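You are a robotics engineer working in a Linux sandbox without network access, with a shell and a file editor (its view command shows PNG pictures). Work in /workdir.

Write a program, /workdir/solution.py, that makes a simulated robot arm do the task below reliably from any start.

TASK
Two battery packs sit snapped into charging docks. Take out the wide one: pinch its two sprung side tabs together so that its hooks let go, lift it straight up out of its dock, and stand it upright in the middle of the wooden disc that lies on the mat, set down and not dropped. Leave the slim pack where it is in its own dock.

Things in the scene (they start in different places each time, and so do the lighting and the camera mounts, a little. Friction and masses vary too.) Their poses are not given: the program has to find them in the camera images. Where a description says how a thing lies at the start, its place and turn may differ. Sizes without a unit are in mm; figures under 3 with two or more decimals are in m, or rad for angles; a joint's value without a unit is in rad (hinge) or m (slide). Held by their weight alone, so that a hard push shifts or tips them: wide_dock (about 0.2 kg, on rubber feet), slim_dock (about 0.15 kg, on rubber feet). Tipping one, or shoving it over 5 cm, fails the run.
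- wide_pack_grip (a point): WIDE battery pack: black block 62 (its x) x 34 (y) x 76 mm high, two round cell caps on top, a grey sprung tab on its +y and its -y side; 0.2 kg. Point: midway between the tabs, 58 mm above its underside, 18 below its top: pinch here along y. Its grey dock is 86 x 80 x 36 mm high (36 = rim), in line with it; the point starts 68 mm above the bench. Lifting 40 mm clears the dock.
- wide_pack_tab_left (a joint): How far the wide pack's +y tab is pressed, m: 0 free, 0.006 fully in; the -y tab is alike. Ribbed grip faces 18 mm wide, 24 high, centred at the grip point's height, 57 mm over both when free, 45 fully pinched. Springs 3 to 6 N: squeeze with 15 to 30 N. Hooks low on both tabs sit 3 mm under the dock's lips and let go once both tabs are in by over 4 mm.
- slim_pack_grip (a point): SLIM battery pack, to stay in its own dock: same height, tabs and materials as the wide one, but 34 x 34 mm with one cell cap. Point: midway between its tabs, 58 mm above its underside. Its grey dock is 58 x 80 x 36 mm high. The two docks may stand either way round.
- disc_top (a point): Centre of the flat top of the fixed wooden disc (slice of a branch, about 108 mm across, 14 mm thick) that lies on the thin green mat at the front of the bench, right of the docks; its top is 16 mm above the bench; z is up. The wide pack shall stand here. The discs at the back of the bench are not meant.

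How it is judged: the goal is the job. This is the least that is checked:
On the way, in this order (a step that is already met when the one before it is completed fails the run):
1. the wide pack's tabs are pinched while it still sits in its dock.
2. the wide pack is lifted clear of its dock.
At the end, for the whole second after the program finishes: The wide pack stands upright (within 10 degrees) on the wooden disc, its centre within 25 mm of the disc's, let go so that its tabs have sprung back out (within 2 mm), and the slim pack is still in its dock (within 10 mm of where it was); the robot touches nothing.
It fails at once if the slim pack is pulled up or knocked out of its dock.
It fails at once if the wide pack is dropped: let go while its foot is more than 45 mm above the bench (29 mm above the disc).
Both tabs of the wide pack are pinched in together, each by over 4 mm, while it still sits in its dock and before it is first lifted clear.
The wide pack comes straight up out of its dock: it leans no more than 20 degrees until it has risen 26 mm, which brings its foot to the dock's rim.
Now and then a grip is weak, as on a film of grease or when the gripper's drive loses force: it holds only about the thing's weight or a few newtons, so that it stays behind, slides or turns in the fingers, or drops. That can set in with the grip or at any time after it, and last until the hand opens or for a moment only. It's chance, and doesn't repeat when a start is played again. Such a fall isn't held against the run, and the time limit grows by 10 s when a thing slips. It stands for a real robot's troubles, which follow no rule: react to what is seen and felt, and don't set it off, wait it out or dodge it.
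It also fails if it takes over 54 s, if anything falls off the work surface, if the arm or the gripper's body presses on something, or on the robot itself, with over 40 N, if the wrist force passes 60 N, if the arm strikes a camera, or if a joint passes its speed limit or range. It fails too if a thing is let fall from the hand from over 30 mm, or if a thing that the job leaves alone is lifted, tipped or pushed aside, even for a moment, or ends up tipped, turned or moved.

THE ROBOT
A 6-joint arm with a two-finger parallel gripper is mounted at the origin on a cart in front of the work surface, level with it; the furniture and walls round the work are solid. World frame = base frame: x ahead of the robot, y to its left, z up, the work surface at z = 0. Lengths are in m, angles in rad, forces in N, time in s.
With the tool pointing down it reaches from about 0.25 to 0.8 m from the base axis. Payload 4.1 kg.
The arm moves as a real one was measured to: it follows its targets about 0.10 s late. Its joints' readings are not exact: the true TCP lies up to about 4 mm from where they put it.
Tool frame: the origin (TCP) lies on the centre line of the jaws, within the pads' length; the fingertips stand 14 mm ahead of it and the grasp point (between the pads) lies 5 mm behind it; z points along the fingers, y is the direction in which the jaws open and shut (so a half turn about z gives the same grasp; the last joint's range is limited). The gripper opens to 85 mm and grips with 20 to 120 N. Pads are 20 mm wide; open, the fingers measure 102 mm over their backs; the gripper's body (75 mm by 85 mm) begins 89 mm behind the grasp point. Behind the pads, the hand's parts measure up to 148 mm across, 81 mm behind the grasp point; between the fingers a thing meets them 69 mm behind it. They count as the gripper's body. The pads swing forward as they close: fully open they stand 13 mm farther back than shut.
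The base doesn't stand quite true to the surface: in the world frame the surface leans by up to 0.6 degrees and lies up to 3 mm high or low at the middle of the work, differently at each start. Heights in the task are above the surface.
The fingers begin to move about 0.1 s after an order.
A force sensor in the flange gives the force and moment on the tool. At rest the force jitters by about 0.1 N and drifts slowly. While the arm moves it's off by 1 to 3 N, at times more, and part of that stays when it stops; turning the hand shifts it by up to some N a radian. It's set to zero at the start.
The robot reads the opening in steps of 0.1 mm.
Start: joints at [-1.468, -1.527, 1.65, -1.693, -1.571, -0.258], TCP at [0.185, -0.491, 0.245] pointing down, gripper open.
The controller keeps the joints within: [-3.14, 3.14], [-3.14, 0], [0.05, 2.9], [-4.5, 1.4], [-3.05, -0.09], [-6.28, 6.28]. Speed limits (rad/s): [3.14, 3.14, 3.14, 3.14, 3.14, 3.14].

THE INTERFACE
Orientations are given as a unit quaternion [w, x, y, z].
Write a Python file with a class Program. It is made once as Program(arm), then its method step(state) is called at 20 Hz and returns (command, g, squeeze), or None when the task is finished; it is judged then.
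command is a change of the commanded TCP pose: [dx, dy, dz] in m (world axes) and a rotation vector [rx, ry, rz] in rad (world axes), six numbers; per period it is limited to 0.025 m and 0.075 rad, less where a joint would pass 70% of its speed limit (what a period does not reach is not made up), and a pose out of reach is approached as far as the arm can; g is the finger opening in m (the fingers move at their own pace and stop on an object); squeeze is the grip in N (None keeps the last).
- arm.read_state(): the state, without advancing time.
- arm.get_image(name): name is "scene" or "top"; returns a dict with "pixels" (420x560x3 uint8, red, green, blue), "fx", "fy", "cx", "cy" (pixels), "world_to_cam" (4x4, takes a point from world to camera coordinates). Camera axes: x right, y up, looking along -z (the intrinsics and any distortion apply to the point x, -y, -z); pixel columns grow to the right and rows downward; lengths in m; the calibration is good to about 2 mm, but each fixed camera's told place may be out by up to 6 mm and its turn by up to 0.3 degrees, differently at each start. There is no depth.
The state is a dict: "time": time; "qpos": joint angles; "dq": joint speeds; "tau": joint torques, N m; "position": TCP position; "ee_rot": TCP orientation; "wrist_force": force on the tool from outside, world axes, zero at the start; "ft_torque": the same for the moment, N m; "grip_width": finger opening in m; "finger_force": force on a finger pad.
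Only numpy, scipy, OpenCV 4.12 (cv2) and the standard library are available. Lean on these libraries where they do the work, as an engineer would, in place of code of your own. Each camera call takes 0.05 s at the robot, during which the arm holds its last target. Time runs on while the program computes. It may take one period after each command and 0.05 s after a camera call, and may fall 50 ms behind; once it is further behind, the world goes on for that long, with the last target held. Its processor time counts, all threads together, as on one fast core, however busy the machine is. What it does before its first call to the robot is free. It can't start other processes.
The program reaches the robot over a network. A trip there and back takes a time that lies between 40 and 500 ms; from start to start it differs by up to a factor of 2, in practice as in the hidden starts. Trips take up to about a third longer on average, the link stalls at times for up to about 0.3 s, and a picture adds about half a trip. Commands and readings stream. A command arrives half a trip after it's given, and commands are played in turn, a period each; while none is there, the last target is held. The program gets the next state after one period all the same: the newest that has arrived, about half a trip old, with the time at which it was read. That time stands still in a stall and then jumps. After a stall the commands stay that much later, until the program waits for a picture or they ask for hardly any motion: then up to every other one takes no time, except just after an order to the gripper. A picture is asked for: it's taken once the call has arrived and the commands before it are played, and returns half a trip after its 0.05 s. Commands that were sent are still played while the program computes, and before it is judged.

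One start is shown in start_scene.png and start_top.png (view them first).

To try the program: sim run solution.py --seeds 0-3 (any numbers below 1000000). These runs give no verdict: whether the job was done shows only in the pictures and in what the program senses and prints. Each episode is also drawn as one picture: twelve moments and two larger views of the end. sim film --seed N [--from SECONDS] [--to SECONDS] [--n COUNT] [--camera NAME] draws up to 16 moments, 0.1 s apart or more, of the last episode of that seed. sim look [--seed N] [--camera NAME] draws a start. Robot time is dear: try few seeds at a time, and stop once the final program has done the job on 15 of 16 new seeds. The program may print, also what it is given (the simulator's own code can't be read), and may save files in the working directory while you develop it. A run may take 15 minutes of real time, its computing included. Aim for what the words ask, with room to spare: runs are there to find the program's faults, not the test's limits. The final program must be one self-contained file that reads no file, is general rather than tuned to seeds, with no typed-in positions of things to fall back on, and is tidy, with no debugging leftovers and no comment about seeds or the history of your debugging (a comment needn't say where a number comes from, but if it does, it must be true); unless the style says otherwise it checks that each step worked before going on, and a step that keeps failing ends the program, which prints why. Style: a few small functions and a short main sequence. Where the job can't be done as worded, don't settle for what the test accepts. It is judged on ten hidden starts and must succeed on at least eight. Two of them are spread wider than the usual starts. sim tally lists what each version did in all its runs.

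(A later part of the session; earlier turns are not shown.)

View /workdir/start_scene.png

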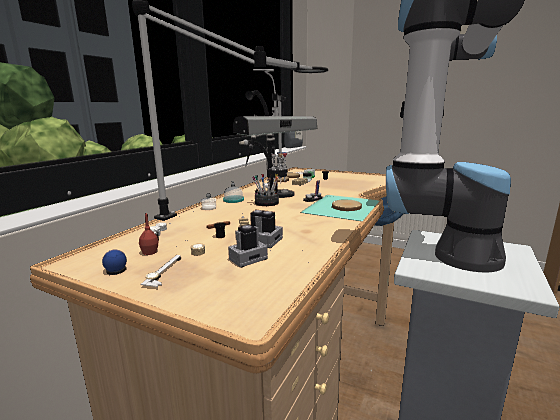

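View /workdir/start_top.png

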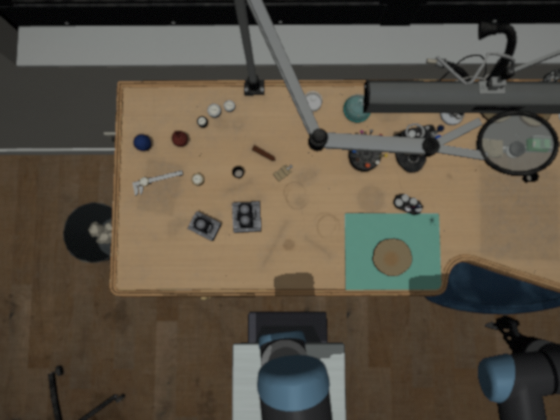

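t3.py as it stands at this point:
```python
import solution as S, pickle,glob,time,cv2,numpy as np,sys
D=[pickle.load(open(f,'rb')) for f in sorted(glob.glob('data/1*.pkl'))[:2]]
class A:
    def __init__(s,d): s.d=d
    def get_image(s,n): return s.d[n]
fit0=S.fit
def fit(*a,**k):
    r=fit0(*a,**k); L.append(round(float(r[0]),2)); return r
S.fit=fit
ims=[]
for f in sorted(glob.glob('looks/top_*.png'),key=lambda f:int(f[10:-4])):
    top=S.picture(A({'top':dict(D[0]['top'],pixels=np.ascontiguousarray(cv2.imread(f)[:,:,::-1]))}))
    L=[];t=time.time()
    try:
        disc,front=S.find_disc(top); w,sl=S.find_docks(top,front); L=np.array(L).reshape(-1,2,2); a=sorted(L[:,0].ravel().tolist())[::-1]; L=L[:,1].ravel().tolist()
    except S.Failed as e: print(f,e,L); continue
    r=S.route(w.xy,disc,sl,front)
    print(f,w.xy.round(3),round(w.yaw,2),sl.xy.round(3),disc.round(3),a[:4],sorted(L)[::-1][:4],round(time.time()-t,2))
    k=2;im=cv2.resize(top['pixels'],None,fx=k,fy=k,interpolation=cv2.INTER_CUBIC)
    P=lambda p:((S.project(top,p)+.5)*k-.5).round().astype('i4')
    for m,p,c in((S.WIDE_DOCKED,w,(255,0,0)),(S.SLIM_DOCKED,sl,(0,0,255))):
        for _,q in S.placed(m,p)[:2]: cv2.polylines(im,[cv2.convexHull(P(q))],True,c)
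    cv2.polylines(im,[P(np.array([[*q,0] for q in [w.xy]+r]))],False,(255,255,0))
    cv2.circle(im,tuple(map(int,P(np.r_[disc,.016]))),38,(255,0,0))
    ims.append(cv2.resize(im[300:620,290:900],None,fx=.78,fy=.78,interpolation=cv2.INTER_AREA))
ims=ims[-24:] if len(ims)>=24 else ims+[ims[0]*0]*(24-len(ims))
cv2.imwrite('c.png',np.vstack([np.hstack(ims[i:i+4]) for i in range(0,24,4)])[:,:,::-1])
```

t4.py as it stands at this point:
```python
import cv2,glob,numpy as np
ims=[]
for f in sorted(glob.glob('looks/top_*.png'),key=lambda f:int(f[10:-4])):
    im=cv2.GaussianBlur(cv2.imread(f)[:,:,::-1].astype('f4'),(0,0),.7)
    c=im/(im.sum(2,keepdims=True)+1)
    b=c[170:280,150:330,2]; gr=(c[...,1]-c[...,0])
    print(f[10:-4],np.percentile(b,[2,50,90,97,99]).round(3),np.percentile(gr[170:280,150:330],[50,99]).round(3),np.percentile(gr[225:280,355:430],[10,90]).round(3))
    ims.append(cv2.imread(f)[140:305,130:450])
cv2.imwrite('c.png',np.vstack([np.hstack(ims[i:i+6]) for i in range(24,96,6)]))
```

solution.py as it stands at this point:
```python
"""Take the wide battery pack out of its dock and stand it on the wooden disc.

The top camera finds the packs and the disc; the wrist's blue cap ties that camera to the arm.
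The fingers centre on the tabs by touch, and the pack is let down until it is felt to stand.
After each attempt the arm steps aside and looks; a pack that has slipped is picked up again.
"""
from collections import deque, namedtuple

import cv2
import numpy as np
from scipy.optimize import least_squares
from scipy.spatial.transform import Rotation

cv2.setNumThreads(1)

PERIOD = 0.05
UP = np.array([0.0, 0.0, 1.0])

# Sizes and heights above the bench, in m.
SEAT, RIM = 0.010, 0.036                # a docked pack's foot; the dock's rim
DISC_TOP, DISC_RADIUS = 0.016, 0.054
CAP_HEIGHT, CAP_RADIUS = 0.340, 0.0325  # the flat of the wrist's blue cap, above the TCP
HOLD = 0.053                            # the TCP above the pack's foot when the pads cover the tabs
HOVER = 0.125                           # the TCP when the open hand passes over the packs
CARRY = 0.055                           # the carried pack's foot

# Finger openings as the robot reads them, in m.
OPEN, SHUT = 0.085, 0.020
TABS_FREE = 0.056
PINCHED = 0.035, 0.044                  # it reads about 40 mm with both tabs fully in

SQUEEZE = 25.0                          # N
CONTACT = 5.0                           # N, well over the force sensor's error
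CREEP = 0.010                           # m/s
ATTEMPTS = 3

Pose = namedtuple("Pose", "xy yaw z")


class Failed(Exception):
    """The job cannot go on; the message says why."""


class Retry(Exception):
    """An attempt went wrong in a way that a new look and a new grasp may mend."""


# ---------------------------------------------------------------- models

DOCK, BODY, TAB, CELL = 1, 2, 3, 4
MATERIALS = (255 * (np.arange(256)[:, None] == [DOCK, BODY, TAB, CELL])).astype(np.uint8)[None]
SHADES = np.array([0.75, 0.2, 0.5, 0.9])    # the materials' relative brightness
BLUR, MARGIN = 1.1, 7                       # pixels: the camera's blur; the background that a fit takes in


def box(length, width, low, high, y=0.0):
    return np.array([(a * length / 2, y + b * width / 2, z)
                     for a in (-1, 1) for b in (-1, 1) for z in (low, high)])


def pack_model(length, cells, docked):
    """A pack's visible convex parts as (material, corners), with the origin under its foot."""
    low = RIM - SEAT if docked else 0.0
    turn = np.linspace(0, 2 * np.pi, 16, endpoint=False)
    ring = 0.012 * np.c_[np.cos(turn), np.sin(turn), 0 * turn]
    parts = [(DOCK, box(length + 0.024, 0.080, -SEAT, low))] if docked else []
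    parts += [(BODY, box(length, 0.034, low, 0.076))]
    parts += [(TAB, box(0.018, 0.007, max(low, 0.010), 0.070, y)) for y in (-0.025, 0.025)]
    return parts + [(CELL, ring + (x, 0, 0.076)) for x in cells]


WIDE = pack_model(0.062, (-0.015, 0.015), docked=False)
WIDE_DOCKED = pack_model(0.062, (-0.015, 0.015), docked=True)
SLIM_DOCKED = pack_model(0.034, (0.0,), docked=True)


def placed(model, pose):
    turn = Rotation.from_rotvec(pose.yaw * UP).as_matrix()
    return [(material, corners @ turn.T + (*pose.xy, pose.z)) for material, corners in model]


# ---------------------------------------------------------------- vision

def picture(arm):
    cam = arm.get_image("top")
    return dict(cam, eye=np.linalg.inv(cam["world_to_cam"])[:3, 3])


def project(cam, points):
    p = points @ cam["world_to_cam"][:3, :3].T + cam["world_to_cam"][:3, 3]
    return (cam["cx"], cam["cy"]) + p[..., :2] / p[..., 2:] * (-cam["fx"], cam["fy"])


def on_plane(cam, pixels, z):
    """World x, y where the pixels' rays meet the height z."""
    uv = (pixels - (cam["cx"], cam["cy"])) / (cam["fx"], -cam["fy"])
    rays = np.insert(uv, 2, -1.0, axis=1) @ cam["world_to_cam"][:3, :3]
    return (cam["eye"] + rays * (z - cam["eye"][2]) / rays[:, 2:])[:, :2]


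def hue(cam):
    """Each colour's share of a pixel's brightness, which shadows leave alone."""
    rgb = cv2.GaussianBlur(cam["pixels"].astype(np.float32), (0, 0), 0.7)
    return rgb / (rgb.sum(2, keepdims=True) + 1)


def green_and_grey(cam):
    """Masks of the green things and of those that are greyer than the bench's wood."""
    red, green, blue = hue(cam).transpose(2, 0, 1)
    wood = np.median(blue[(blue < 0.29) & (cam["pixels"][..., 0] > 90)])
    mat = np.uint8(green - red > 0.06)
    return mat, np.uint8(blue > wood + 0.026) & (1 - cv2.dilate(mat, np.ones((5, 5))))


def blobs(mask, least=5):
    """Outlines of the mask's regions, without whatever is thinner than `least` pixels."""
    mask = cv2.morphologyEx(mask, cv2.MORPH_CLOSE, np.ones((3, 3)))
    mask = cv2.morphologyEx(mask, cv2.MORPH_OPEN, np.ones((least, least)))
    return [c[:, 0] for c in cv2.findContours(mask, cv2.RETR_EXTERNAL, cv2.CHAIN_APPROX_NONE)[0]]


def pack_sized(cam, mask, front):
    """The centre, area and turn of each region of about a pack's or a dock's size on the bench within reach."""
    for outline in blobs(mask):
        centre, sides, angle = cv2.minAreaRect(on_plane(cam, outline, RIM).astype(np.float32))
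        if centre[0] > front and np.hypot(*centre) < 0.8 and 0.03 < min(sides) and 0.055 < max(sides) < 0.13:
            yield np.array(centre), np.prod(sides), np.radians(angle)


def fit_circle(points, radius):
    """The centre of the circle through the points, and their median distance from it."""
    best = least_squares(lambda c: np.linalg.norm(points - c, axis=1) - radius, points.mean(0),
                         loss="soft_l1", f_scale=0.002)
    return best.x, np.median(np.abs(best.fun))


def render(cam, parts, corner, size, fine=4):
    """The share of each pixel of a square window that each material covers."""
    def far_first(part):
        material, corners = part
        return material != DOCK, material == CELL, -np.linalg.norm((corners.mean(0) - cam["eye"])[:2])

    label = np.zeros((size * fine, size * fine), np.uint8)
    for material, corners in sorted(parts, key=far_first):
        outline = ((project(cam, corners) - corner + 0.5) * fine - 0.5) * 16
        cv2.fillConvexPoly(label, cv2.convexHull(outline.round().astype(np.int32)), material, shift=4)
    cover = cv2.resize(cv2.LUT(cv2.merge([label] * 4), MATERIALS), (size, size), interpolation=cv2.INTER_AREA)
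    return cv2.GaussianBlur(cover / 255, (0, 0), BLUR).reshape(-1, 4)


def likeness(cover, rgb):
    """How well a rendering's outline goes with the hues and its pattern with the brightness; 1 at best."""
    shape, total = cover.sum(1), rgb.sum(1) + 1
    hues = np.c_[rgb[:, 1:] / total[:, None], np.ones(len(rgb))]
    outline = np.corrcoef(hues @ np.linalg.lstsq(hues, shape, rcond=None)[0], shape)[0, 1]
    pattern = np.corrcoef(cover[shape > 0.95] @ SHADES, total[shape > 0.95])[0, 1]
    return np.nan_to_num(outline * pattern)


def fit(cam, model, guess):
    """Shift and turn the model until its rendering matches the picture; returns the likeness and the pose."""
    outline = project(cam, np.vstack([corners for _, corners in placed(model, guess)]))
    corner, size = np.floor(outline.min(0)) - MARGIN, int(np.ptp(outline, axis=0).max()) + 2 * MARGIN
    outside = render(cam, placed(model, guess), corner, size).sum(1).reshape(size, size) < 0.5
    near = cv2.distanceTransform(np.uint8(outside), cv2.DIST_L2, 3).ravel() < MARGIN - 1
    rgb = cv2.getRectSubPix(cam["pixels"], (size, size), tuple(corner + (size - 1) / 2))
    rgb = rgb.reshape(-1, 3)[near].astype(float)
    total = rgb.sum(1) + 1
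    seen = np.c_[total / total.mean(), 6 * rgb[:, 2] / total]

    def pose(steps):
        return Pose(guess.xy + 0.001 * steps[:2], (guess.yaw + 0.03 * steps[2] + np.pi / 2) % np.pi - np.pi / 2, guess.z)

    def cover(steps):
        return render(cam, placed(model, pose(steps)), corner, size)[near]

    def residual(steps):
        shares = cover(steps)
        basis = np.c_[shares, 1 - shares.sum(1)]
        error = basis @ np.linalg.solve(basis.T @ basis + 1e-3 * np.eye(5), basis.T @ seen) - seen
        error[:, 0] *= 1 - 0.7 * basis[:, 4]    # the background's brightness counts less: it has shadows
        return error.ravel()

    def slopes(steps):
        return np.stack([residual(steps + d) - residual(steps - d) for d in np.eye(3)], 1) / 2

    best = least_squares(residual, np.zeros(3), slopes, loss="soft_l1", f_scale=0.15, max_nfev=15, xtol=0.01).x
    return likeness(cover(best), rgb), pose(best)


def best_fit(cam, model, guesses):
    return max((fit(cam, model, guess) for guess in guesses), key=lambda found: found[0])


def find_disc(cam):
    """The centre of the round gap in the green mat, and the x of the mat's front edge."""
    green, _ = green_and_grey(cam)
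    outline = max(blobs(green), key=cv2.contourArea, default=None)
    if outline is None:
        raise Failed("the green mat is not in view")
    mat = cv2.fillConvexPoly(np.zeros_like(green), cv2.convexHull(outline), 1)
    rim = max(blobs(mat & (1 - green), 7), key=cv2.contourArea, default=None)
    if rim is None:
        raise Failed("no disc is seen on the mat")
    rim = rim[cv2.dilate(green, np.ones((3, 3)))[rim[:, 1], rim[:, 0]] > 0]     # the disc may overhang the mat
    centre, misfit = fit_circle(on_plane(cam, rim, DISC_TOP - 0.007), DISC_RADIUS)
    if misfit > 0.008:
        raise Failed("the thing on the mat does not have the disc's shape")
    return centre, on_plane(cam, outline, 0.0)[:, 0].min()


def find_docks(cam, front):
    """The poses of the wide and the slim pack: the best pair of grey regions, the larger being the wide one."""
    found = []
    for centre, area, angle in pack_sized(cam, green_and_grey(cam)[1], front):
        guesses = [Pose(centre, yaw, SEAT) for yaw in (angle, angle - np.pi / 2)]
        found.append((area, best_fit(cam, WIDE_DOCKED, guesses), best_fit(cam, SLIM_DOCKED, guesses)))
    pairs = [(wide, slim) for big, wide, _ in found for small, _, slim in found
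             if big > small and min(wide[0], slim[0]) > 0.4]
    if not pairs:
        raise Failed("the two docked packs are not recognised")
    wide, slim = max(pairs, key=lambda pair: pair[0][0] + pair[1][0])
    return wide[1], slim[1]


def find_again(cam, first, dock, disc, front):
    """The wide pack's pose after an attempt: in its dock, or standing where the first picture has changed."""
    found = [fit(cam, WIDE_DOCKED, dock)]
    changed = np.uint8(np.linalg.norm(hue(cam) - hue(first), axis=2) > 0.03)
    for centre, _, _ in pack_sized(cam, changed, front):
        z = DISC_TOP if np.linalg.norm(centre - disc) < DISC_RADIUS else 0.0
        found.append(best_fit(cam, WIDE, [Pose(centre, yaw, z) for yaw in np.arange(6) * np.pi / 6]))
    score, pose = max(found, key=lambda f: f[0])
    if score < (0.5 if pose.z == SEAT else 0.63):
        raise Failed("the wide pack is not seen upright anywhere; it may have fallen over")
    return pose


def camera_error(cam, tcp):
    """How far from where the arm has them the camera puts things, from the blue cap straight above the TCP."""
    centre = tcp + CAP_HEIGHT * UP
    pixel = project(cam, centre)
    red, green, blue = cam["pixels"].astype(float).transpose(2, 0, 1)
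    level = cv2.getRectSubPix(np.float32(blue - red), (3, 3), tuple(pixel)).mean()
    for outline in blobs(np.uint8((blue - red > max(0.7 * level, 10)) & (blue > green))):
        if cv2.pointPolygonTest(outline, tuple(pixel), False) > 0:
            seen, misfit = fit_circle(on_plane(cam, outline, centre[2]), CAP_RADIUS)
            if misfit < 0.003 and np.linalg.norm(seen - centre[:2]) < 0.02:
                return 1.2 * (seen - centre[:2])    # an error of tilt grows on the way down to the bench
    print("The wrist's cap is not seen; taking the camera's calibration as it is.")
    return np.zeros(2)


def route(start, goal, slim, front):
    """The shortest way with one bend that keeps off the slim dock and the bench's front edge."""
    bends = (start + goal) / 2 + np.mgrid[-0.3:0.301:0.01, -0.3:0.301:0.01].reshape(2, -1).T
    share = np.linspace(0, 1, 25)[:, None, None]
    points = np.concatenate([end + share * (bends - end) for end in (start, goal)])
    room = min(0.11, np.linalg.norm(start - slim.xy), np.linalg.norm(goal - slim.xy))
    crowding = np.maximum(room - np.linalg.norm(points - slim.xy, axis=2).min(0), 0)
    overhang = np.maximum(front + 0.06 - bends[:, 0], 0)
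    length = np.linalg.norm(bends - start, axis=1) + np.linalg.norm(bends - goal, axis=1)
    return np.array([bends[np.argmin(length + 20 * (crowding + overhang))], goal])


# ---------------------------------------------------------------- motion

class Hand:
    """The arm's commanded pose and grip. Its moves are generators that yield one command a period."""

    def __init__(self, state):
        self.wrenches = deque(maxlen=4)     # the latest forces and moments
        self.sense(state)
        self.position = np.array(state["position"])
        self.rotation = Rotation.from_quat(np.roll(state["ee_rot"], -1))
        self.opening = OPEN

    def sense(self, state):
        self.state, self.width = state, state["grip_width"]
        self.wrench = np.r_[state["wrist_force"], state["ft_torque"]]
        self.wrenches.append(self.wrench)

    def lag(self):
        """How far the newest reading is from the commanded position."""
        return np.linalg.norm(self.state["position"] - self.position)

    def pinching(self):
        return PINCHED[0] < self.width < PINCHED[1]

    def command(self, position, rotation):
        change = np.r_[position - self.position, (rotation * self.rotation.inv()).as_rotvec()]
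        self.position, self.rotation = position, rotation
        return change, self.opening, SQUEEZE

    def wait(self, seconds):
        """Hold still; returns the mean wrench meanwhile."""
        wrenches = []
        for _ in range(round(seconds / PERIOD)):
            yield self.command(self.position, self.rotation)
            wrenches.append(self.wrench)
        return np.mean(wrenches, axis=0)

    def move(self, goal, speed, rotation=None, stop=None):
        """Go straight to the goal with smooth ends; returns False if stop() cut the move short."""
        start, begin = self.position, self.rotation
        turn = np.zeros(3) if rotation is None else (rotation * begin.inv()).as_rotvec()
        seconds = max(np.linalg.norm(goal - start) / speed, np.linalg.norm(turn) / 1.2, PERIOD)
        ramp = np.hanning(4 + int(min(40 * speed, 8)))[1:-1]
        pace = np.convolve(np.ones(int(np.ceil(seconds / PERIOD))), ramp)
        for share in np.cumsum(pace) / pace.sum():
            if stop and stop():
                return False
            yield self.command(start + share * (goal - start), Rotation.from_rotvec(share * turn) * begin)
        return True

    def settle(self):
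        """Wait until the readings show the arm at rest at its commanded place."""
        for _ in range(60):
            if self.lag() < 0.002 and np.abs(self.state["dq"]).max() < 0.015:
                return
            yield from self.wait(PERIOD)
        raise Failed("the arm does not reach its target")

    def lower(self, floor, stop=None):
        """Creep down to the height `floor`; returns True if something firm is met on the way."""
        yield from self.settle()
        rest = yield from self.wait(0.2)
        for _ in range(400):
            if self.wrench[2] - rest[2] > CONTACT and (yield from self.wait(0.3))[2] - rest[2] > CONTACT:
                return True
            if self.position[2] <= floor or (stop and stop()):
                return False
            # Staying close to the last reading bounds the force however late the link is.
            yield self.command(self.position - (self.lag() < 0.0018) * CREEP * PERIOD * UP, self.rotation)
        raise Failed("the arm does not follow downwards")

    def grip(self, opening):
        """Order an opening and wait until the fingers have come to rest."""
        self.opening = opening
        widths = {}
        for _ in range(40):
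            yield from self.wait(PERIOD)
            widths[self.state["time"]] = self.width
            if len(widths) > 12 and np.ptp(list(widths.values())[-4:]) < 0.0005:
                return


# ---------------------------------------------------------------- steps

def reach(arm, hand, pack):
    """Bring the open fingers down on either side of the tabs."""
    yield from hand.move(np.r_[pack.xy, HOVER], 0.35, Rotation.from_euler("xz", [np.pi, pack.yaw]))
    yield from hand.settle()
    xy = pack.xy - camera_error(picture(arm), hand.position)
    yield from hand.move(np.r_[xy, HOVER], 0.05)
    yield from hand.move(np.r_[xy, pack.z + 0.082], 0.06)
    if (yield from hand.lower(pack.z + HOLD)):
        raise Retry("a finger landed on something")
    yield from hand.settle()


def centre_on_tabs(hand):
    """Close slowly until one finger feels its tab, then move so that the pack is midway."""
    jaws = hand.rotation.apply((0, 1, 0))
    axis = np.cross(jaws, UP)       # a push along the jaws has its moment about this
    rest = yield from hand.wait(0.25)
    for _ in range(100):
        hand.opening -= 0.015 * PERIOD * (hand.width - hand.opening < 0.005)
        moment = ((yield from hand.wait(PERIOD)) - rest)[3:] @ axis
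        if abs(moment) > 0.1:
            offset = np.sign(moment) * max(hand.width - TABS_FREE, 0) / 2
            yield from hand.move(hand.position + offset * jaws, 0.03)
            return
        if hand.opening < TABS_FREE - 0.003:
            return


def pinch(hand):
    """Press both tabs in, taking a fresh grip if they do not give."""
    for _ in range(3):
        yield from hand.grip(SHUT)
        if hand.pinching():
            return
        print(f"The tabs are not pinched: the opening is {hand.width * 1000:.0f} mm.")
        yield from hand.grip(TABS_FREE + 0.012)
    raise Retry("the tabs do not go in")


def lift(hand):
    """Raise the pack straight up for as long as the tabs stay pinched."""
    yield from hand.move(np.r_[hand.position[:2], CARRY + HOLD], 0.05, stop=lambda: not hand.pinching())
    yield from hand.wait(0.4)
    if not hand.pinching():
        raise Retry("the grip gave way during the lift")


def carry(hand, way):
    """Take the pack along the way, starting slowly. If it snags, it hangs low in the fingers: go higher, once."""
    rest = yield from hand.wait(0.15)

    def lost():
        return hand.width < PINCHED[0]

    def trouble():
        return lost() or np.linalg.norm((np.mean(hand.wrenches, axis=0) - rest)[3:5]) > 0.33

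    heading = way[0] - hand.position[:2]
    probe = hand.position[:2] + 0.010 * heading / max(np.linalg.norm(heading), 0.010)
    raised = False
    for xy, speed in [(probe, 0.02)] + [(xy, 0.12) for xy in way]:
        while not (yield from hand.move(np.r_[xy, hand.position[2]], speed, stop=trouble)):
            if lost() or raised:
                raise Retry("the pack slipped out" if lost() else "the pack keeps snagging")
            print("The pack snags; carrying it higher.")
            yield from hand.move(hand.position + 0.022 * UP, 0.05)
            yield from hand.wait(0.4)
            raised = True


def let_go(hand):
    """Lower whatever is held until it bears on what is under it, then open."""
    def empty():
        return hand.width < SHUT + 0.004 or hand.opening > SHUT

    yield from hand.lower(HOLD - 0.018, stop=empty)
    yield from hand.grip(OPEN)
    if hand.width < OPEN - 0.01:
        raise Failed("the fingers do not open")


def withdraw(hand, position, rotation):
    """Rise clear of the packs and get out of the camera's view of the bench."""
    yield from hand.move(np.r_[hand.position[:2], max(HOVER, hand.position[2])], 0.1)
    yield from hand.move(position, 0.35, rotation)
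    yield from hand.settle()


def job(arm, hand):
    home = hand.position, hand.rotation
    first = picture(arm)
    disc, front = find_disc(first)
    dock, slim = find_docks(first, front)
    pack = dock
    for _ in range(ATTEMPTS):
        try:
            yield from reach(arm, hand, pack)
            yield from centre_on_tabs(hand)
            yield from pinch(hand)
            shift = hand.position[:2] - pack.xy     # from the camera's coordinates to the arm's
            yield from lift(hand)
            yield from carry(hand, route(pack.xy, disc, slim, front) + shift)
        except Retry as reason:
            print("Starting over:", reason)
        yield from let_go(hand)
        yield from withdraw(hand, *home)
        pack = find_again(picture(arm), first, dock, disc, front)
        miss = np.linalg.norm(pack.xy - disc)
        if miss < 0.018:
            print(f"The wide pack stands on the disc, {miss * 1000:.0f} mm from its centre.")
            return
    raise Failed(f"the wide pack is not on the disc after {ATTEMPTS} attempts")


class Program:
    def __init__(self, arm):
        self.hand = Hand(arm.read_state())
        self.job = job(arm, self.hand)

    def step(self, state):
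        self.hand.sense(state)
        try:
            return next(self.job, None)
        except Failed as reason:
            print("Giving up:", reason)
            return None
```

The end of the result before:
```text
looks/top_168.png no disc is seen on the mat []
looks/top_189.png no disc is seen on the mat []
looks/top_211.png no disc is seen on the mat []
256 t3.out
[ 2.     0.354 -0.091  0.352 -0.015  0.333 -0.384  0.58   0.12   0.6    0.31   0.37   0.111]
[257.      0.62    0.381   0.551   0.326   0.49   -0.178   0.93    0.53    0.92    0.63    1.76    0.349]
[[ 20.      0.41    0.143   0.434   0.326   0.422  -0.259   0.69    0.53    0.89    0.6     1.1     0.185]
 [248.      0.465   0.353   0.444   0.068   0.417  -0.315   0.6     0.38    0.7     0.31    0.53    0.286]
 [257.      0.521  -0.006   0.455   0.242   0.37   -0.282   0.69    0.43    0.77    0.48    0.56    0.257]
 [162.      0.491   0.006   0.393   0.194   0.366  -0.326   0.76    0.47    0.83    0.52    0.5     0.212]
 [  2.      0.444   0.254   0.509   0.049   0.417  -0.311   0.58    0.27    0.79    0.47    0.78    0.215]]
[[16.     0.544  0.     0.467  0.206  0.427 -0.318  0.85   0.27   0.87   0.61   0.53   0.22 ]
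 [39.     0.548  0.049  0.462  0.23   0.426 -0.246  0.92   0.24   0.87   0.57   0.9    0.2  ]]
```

```bash
cd /workdir; python3 - <<'E'
import cv2,numpy as np,solution as S
o=[]
for s in (168,189,211):
    im=cv2.imread(f'looks/top_{s}.png'); g,_=S.green_and_grey({'pixels':np.ascontiguousarray(im[:,:,::-1])})
    o.append(np.hstack([im,cv2.merge([g*255]*3)]))
cv2.imwrite('c.png',np.vstack(o))
E
```

View /workdir/c.png

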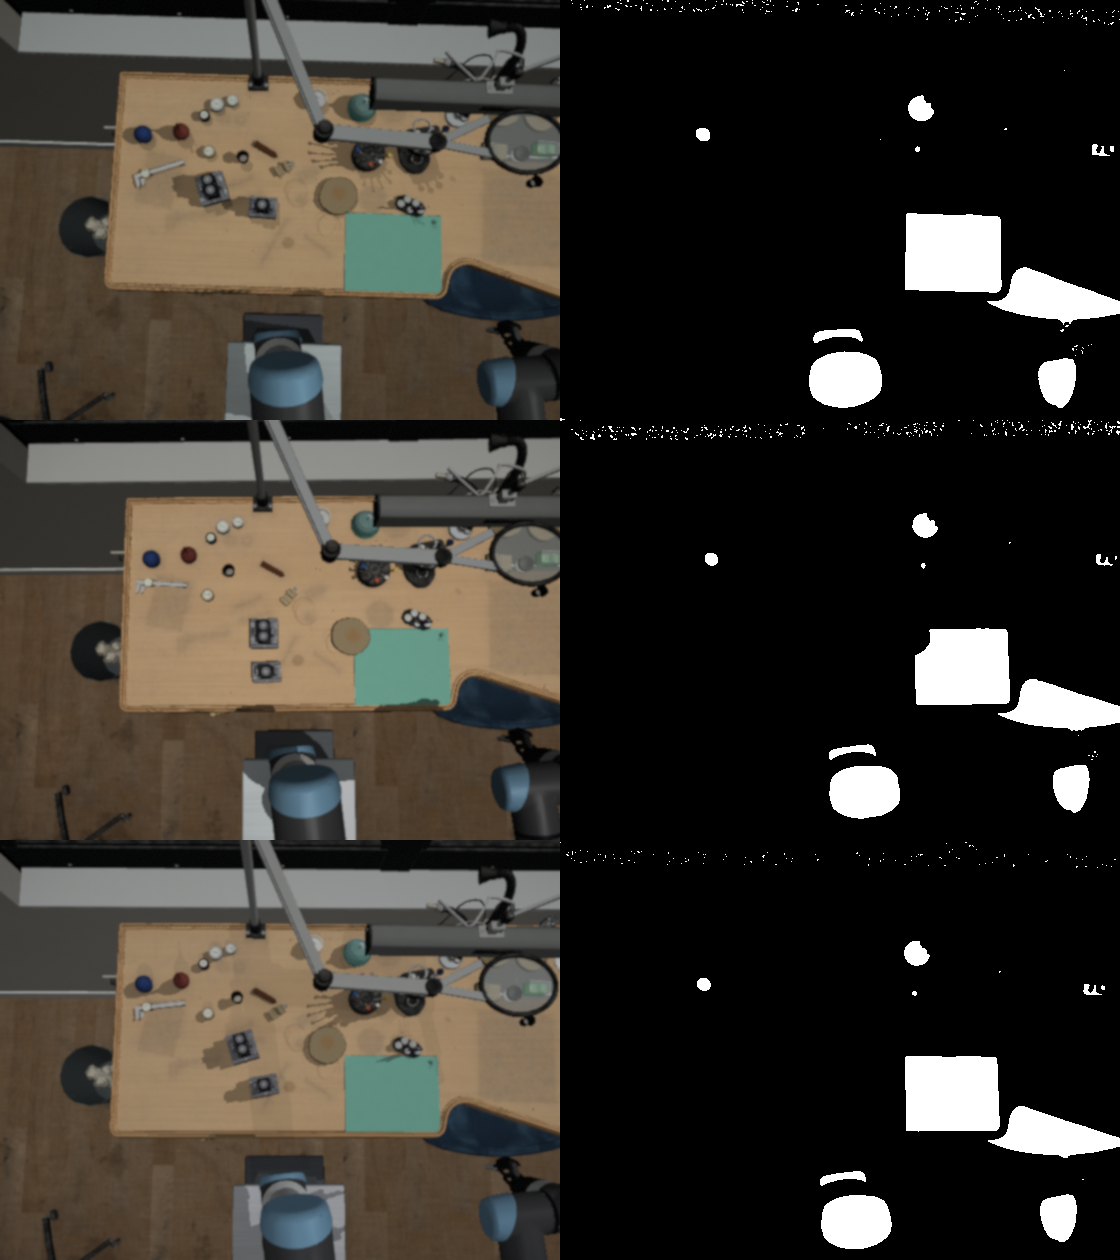

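```bash
cd /workdir; python3 - <<'E'
import cv2,numpy as np,solution as S
o=[]
for s in (168,189,211,20,23,90,94,58):
    im=cv2.imread(f'looks/top_{s}.png')[150:300,290:450]
    g=np.log(im[...,1].astype('f4')+5)
    gm=np.hypot(cv2.Sobel(g,5,1,0),cv2.Sobel(g,5,0,1))/8
    bh=cv2.morphologyEx(np.log(im.sum(2).astype('f4')+5),cv2.MORPH_BLACKHAT,cv2.getStructuringElement(cv2.MORPH_ELLIPSE,(7,7)))
    f=lambda a:cv2.merge([np.clip(a*255,0,255).astype('u1')]*3)
    o.append(np.hstack([im,f(gm/.1),f(bh/.25)]))
cv2.imwrite('c.png',cv2.resize(np.hstack([np.vstack(o[:4]),np.vstack(o[4:])]),None,fx=2,fy=2,interpolation=cv2.INTER_CUBIC))
E
```

View /workdir/c.png

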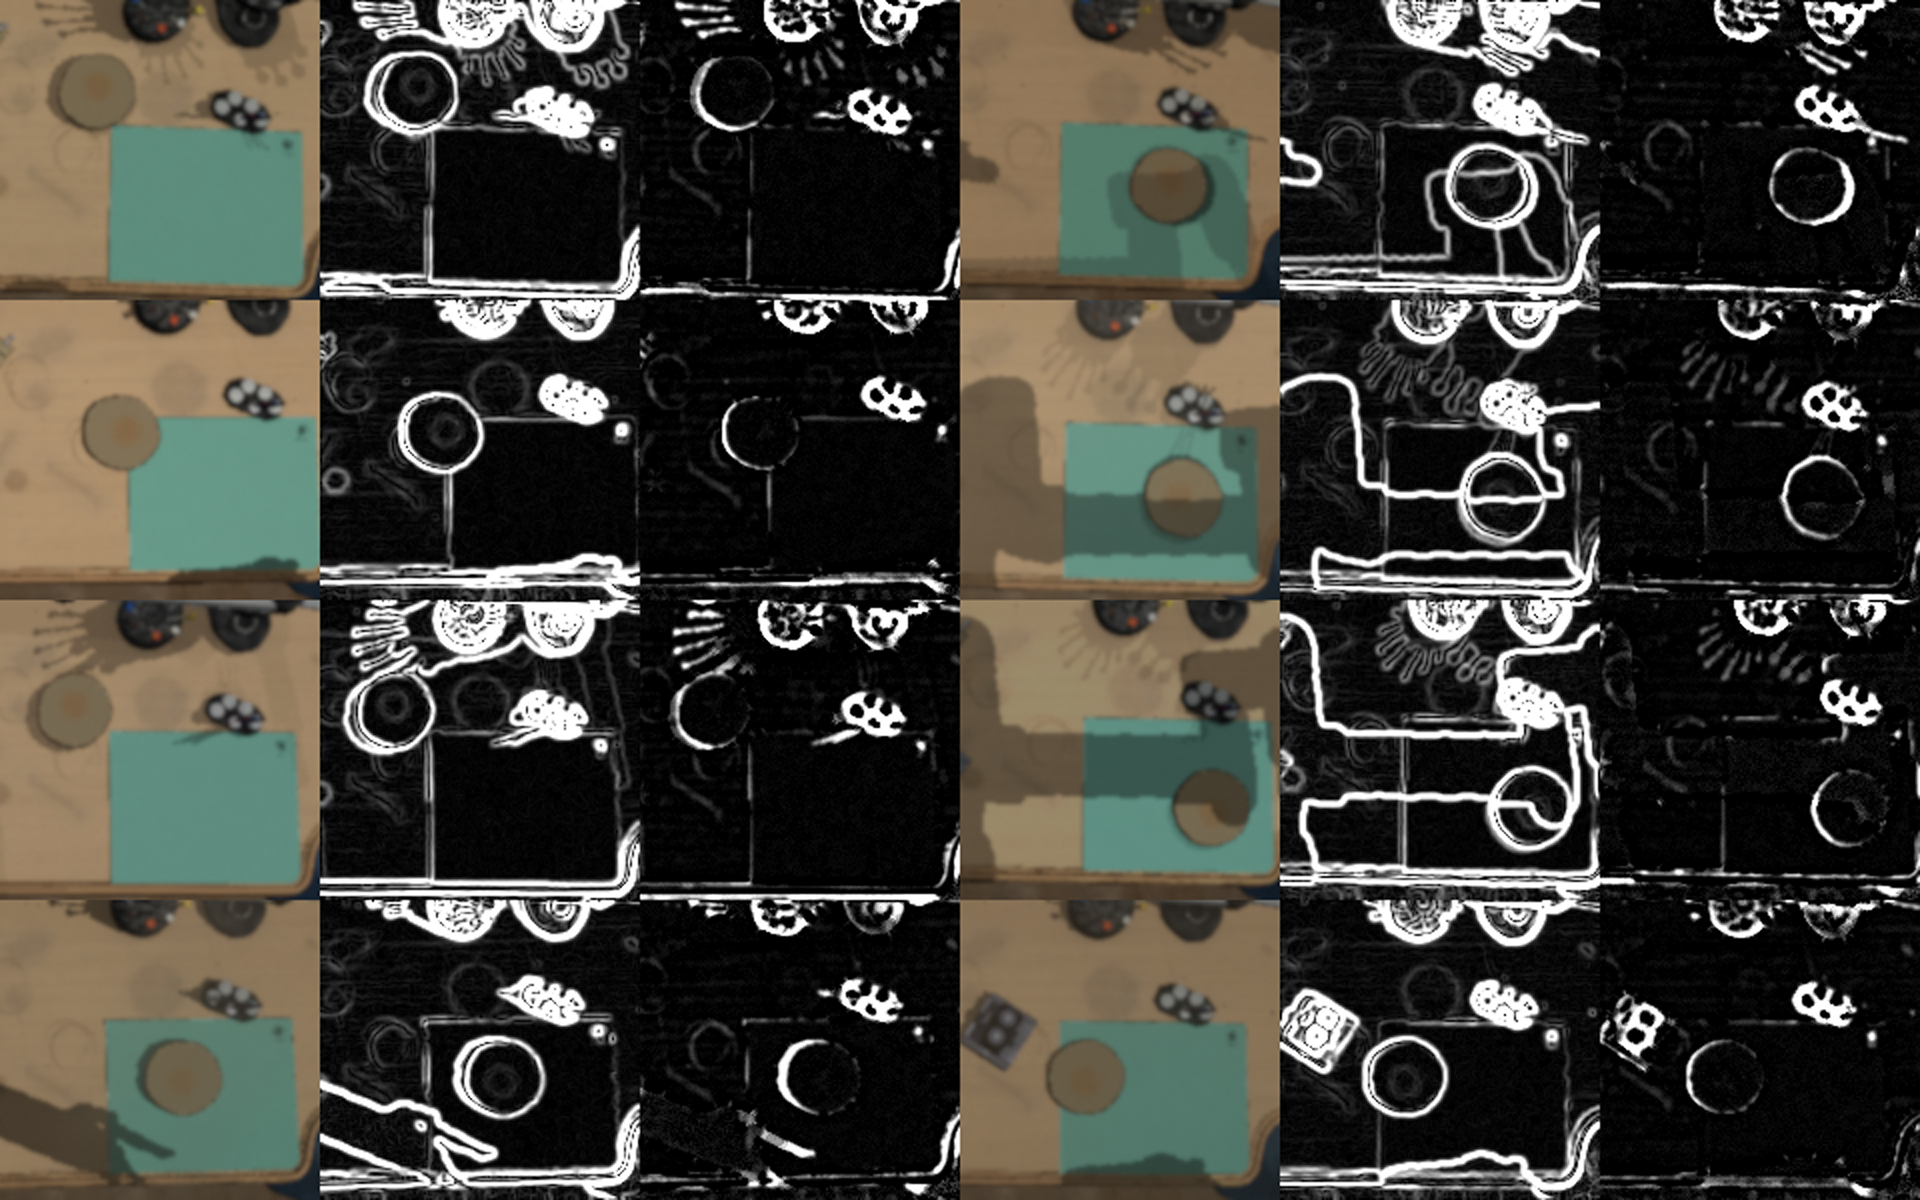

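```bash
cd /workdir; cp solution.py old_disc.py; python3 - <<'E'
s=open('solution.py').read()
a=s.index('def find_disc('); b=s.index('def find_docks(')
s=s[:a]+'''def find_mat(cam):
    """The centre of the green mat and the x of its front edge, which lies along the bench's."""
    outline = max(blobs(green_and_grey(cam)[0]), key=cv2.contourArea, default=None)
    if outline is None:
        raise Failed("the green mat is not in view")
    outline = on_plane(cam, outline, 0.0)
    return (outline.min(0) + outline.max(0)) / 2, outline[:, 0].min()


def find_disc(cam, mat, front):
    """The centre of the best round edge of the disc's size, with wood inside it, on the mat or near it."""
    radius = DISC_RADIUS * cam["fx"] / (cam["eye"][2] - DISC_TOP)
    offsets = np.mgrid[-26:27, -26:27][::-1]
    distance = np.maximum(np.hypot(*offsets), 1e-6)
    ring = np.exp(-0.5 * ((distance - radius) / 1.2) ** 2)
    green, grey = green_and_grey(cam)
    score = 0.0
    for image in np.log(cam["pixels"][..., 1] + 5.0), np.float64(green):    # outside is brighter, or greener
        slope = np.array([cv2.Sobel(image, -1, 1, 0), cv2.Sobel(image, -1, 0, 1)]) / 8
        slope /= np.hypot(*slope) + 0.02
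        for part, outward in zip(slope, offsets / distance):
            score = score + cv2.filter2D(part, -1, outward * ring / ring.sum())
    inner = distance < 0.8 * radius
    rows, columns = np.nonzero((score > 0.25) & (cv2.filter2D(np.float32(green | grey), -1, inner / inner.sum()) < 0.15))
    centres = on_plane(cam, np.c_[columns, rows], DISC_TOP - 0.007)
    likely = (np.linalg.norm(centres - mat, axis=1) < 0.4) & (centres[:, 0] > front)
    if not likely.any():
        raise Failed("the wooden disc is not seen")
    return centres[likely][np.argmax(score[rows, columns][likely])]


'''+s[b:]
s=s.replace('''    disc, front = find_disc(first)
''','''    mat, front = find_mat(first)
    disc = find_disc(first, mat, front)
''').replace("HOVER = 0.125                           # the TCP when the open hand passes over the packs","HOVER = 0.120                           # the TCP when the open hand passes over the packs, under the lamp")
a=s.index('def fit_circle('); b=s.index('def render(')
s=s[:a]+s[b:]
s=s.replace('''            seen, misfit = fit_circle(on_plane(cam, outline, centre[2]), CAP_RADIUS)
            if misfit < 0.003 and np.linalg.norm(seen - centre[:2]) < 0.02:
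                return 1.2 * (seen - centre[:2])    # an''','''            rim = on_plane(cam, outline, centre[2]) - centre[:2]
            circle = least_squares(lambda c: np.linalg.norm(rim - c, axis=1) - CAP_RADIUS, rim.mean(0),
                                   loss="soft_l1", f_scale=0.002)
            if np.median(np.abs(circle.fun)) < 0.003 and np.linalg.norm(circle.x) < 0.02:
                return 1.2 * circle.x       # an''')
open('solution.py','w').write(s)
E
cat > t6.py <<'E'
import solution as S, old_disc as O, pickle,glob,time,cv2,numpy as np,sys
D=pickle.load(open(sorted(glob.glob('data/1*.pkl'))[0],'rb'))
src=open('solution.py').read().replace("    return centres[likely][np.argmax(score[rows, columns][likely])]","    c=centres[likely];sc=score[rows,columns][likely];b=c[np.argmax(sc)];return b,sc.max(),np.r_[0,sc[np.linalg.norm(c-b,axis=1)>.03]].max()")
G={};exec(src,G)
R=[];ims=[]
for f in sorted(glob.glob('looks/top_*.png'),key=lambda f:int(f[10:-4])):
    c=dict(D['top'],pixels=np.ascontiguousarray(cv2.imread(f)[:,:,::-1])); c['eye']=np.linalg.inv(c['world_to_cam'])[:3,3]
    t=time.time(); d,s1,s2=G['find_disc'](c,*S.find_mat(c)); t=time.time()-t
    try: o=O.find_disc(c)[0]
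    except O.Failed: o=d*np.nan
    R.append([int(f[10:-4]),*d,*(d-o)*1e3,s1,s2,t])
    if not np.linalg.norm(d-o)<.004 or s1<.7:
        u=S.project(c,np.r_[d,.009]).round(); im=cv2.resize(cv2.getRectSubPix(c['pixels'],(61,61),tuple(u)),None,fx=4,fy=4,interpolation=cv2.INTER_CUBIC); cv2.circle(im,(122,122),76,(255,0,0)); ims.append(im); print(np.round(R[-1],3).tolist())
R=np.array(R);np.set_printoptions(suppress=True,linewidth=200,precision=3);print(np.nanmin(R,0),np.nanmax(R,0),np.nanmean(R,0),np.nanstd(R,0),sep='\n')
ims=(ims+[ims[0]*0]*16)[:16];cv2.imwrite('c.png',np.vstack([np.hstack(ims[:8]),np.hstack(ims[8:])])[:,:,::-1])
E
OMP_NUM_THREADS=1 python3 t6.py
```

View /workdir/c.png

```text
[11.0, 0.338, -0.3, -0.112, 5.493, 0.702, 0.407, 0.089]
[15.0, 0.393, -0.274, 2.604, 4.549, 0.798, 0.0, 0.09]
[20.0, 0.422, -0.255, 0.323, 4.058, 0.922, 0.36, 0.091]
[97.0, 0.355, -0.306, -0.39, 1.575, 0.686, 0.288, 0.123]
[110.0, 0.349, -0.335, -4.513, -5.251, 0.758, 0.267, 0.134]
[111.0, 0.39, -0.288, 3.001, 2.433, 0.666, 0.309, 0.137]
[134.0, 0.358, -0.304, 3.843, 3.484, 0.784, 0.29, 0.095]
[141.0, 0.415, -0.203, -1.449, -0.441, 0.649, 0.3, 0.095]
[148.0, 0.489, -0.202, -0.926, 0.124, 0.689, 0.0, 0.091]
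[151.0, 0.446, -0.379, -2.995, -0.848, 0.679, 0.336, 0.11]
[168.0, 0.546, -0.123, nan, nan, 0.404, 0.256, 0.091]
[184.0, 0.368, -0.244, 2.748, 3.498, 0.711, 0.329, 0.097]
[189.0, 0.487, -0.173, nan, nan, 0.651, 0.265, 0.099]
[203.0, 0.391, -0.225, 0.746, 0.368, 0.629, 0.464, 0.099]
[211.0, 0.52, -0.102, nan, nan, 0.431, 0.256, 0.089]
[233.0, 0.393, -0.294, 1.357, 6.281, 0.629, 0.335, 0.107]
[ 2.     0.332 -0.382 -4.513 -5.251  0.404  0.     0.087]
[257.      0.546  -0.102   3.843   6.281   1.257   0.48    0.141]
[129.5     0.393  -0.292  -0.389   1.228   1.019   0.238   0.109]
[73.9    0.027  0.047  1.145  1.193  0.15   0.119  0.017]
```

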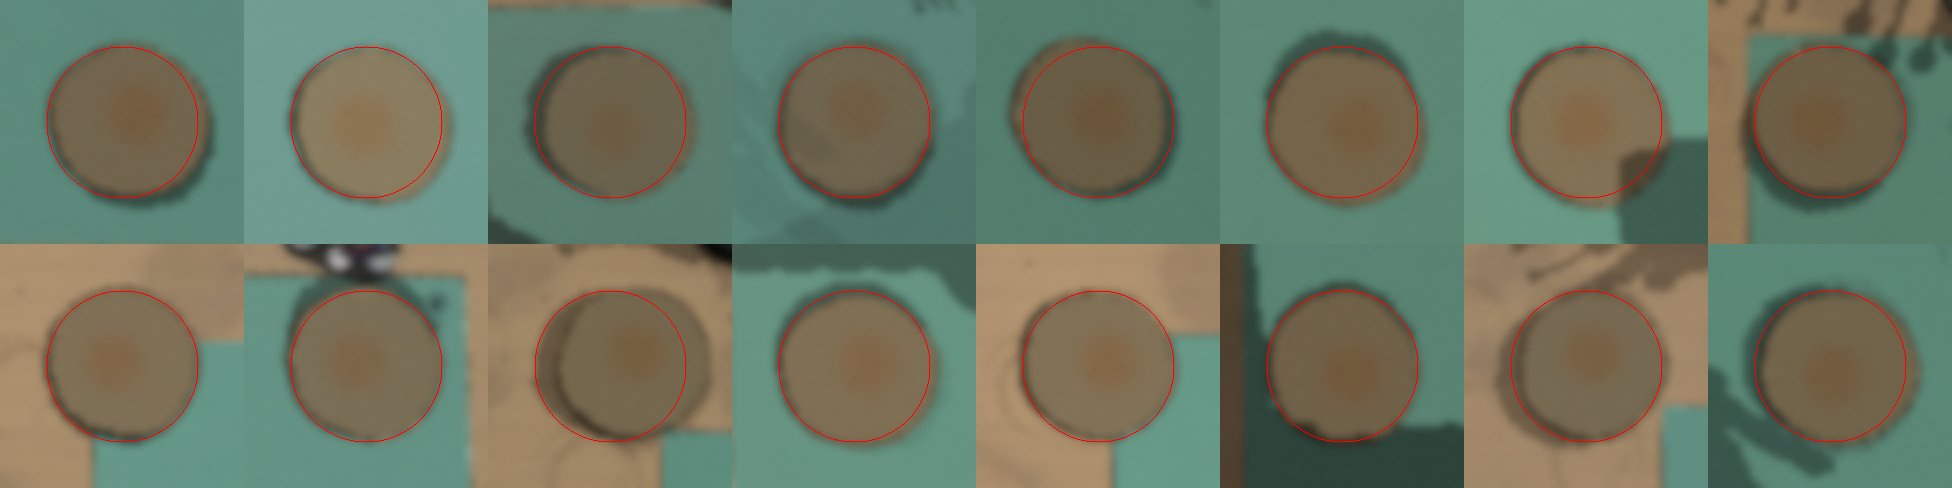

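```bash
cd /workdir; python3 - <<'E'
s=open('solution.py').read()
a=s.index('    radius = DISC_RADIUS * cam'); b=s.index('    centres = on_plane(cam, np.c_[columns')
s=s[:a]+'''    radius = DISC_RADIUS * cam["fx"] / (cam["eye"][2] - DISC_TOP) + 0.5
    down, across = np.mgrid[-26:27, -26:27]
    distance, bearing = np.hypot(across, down), np.arctan2(down, across)
    ring = np.exp(-0.5 * ((distance - radius) / 1.5) ** 2)
    score = 0.0
    for image, noise, weight in (hue(cam), 0.0015, 1.0), (np.log(cam["pixels"] + np.float32(5)), 0.03, 0.5):
        slope = (cv2.Sobel(image, -1, 1, 0) + 1j * cv2.Sobel(image, -1, 0, 1)) / 8
        edge = (slope ** 2).sum(2) / ((np.abs(slope) ** 2).sum(2) + noise ** 2)     # squared: either side may be darker
        for part, radial in (edge.real, np.cos(2 * bearing)), (edge.imag, np.sin(2 * bearing)):
            score = score + weight * cv2.filter2D(part, -1, radial * ring / ring.sum())
    inner = distance < 0.8 * radius
    not_wood = cv2.filter2D(np.float32(np.maximum(*green_and_grey(cam))), -1, inner / inner.sum())
    rows, columns = np.nonzero((score > 0.4) & (not_wood < 0.15))
'''+s[b:]
open('solution.py','w').write(s)
E
sed -i 's/s1<.7/s1<.9 or s2>.6/' t6.py; OMP_NUM_THREADS=1 python3 t6.py
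```

View /workdir/c.png

```text
[62.0, 0.369, -0.336, 0.879, 0.224, 1.351, 0.619, 0.175]
[75.0, 0.4, -0.188, 0.975, -4.276, 1.079, 0.0, 0.134]
[134.0, 0.355, -0.306, 0.944, 0.738, 1.307, 0.619, 0.121]
[148.0, 0.489, -0.202, -0.926, 0.124, 0.897, 0.0, 0.127]
[168.0, 0.549, -0.14, nan, nan, 0.808, 0.0, 0.169]
[189.0, 0.487, -0.173, nan, nan, 0.868, 0.0, 0.138]
[211.0, 0.52, -0.105, nan, nan, 0.8, 0.409, 0.169]
[245.0, 0.425, -0.272, 0.232, -1.408, 1.335, 0.603, 0.128]
[ 2.     0.332 -0.385 -2.995 -4.276  0.8    0.     0.12 ]
[257.      0.549  -0.105   1.618   2.208   1.376   0.619   0.212]
[129.5     0.393  -0.293  -0.241   0.11    1.329   0.216   0.144]
[73.9    0.027  0.047  0.919  0.911  0.08   0.232  0.021]
```

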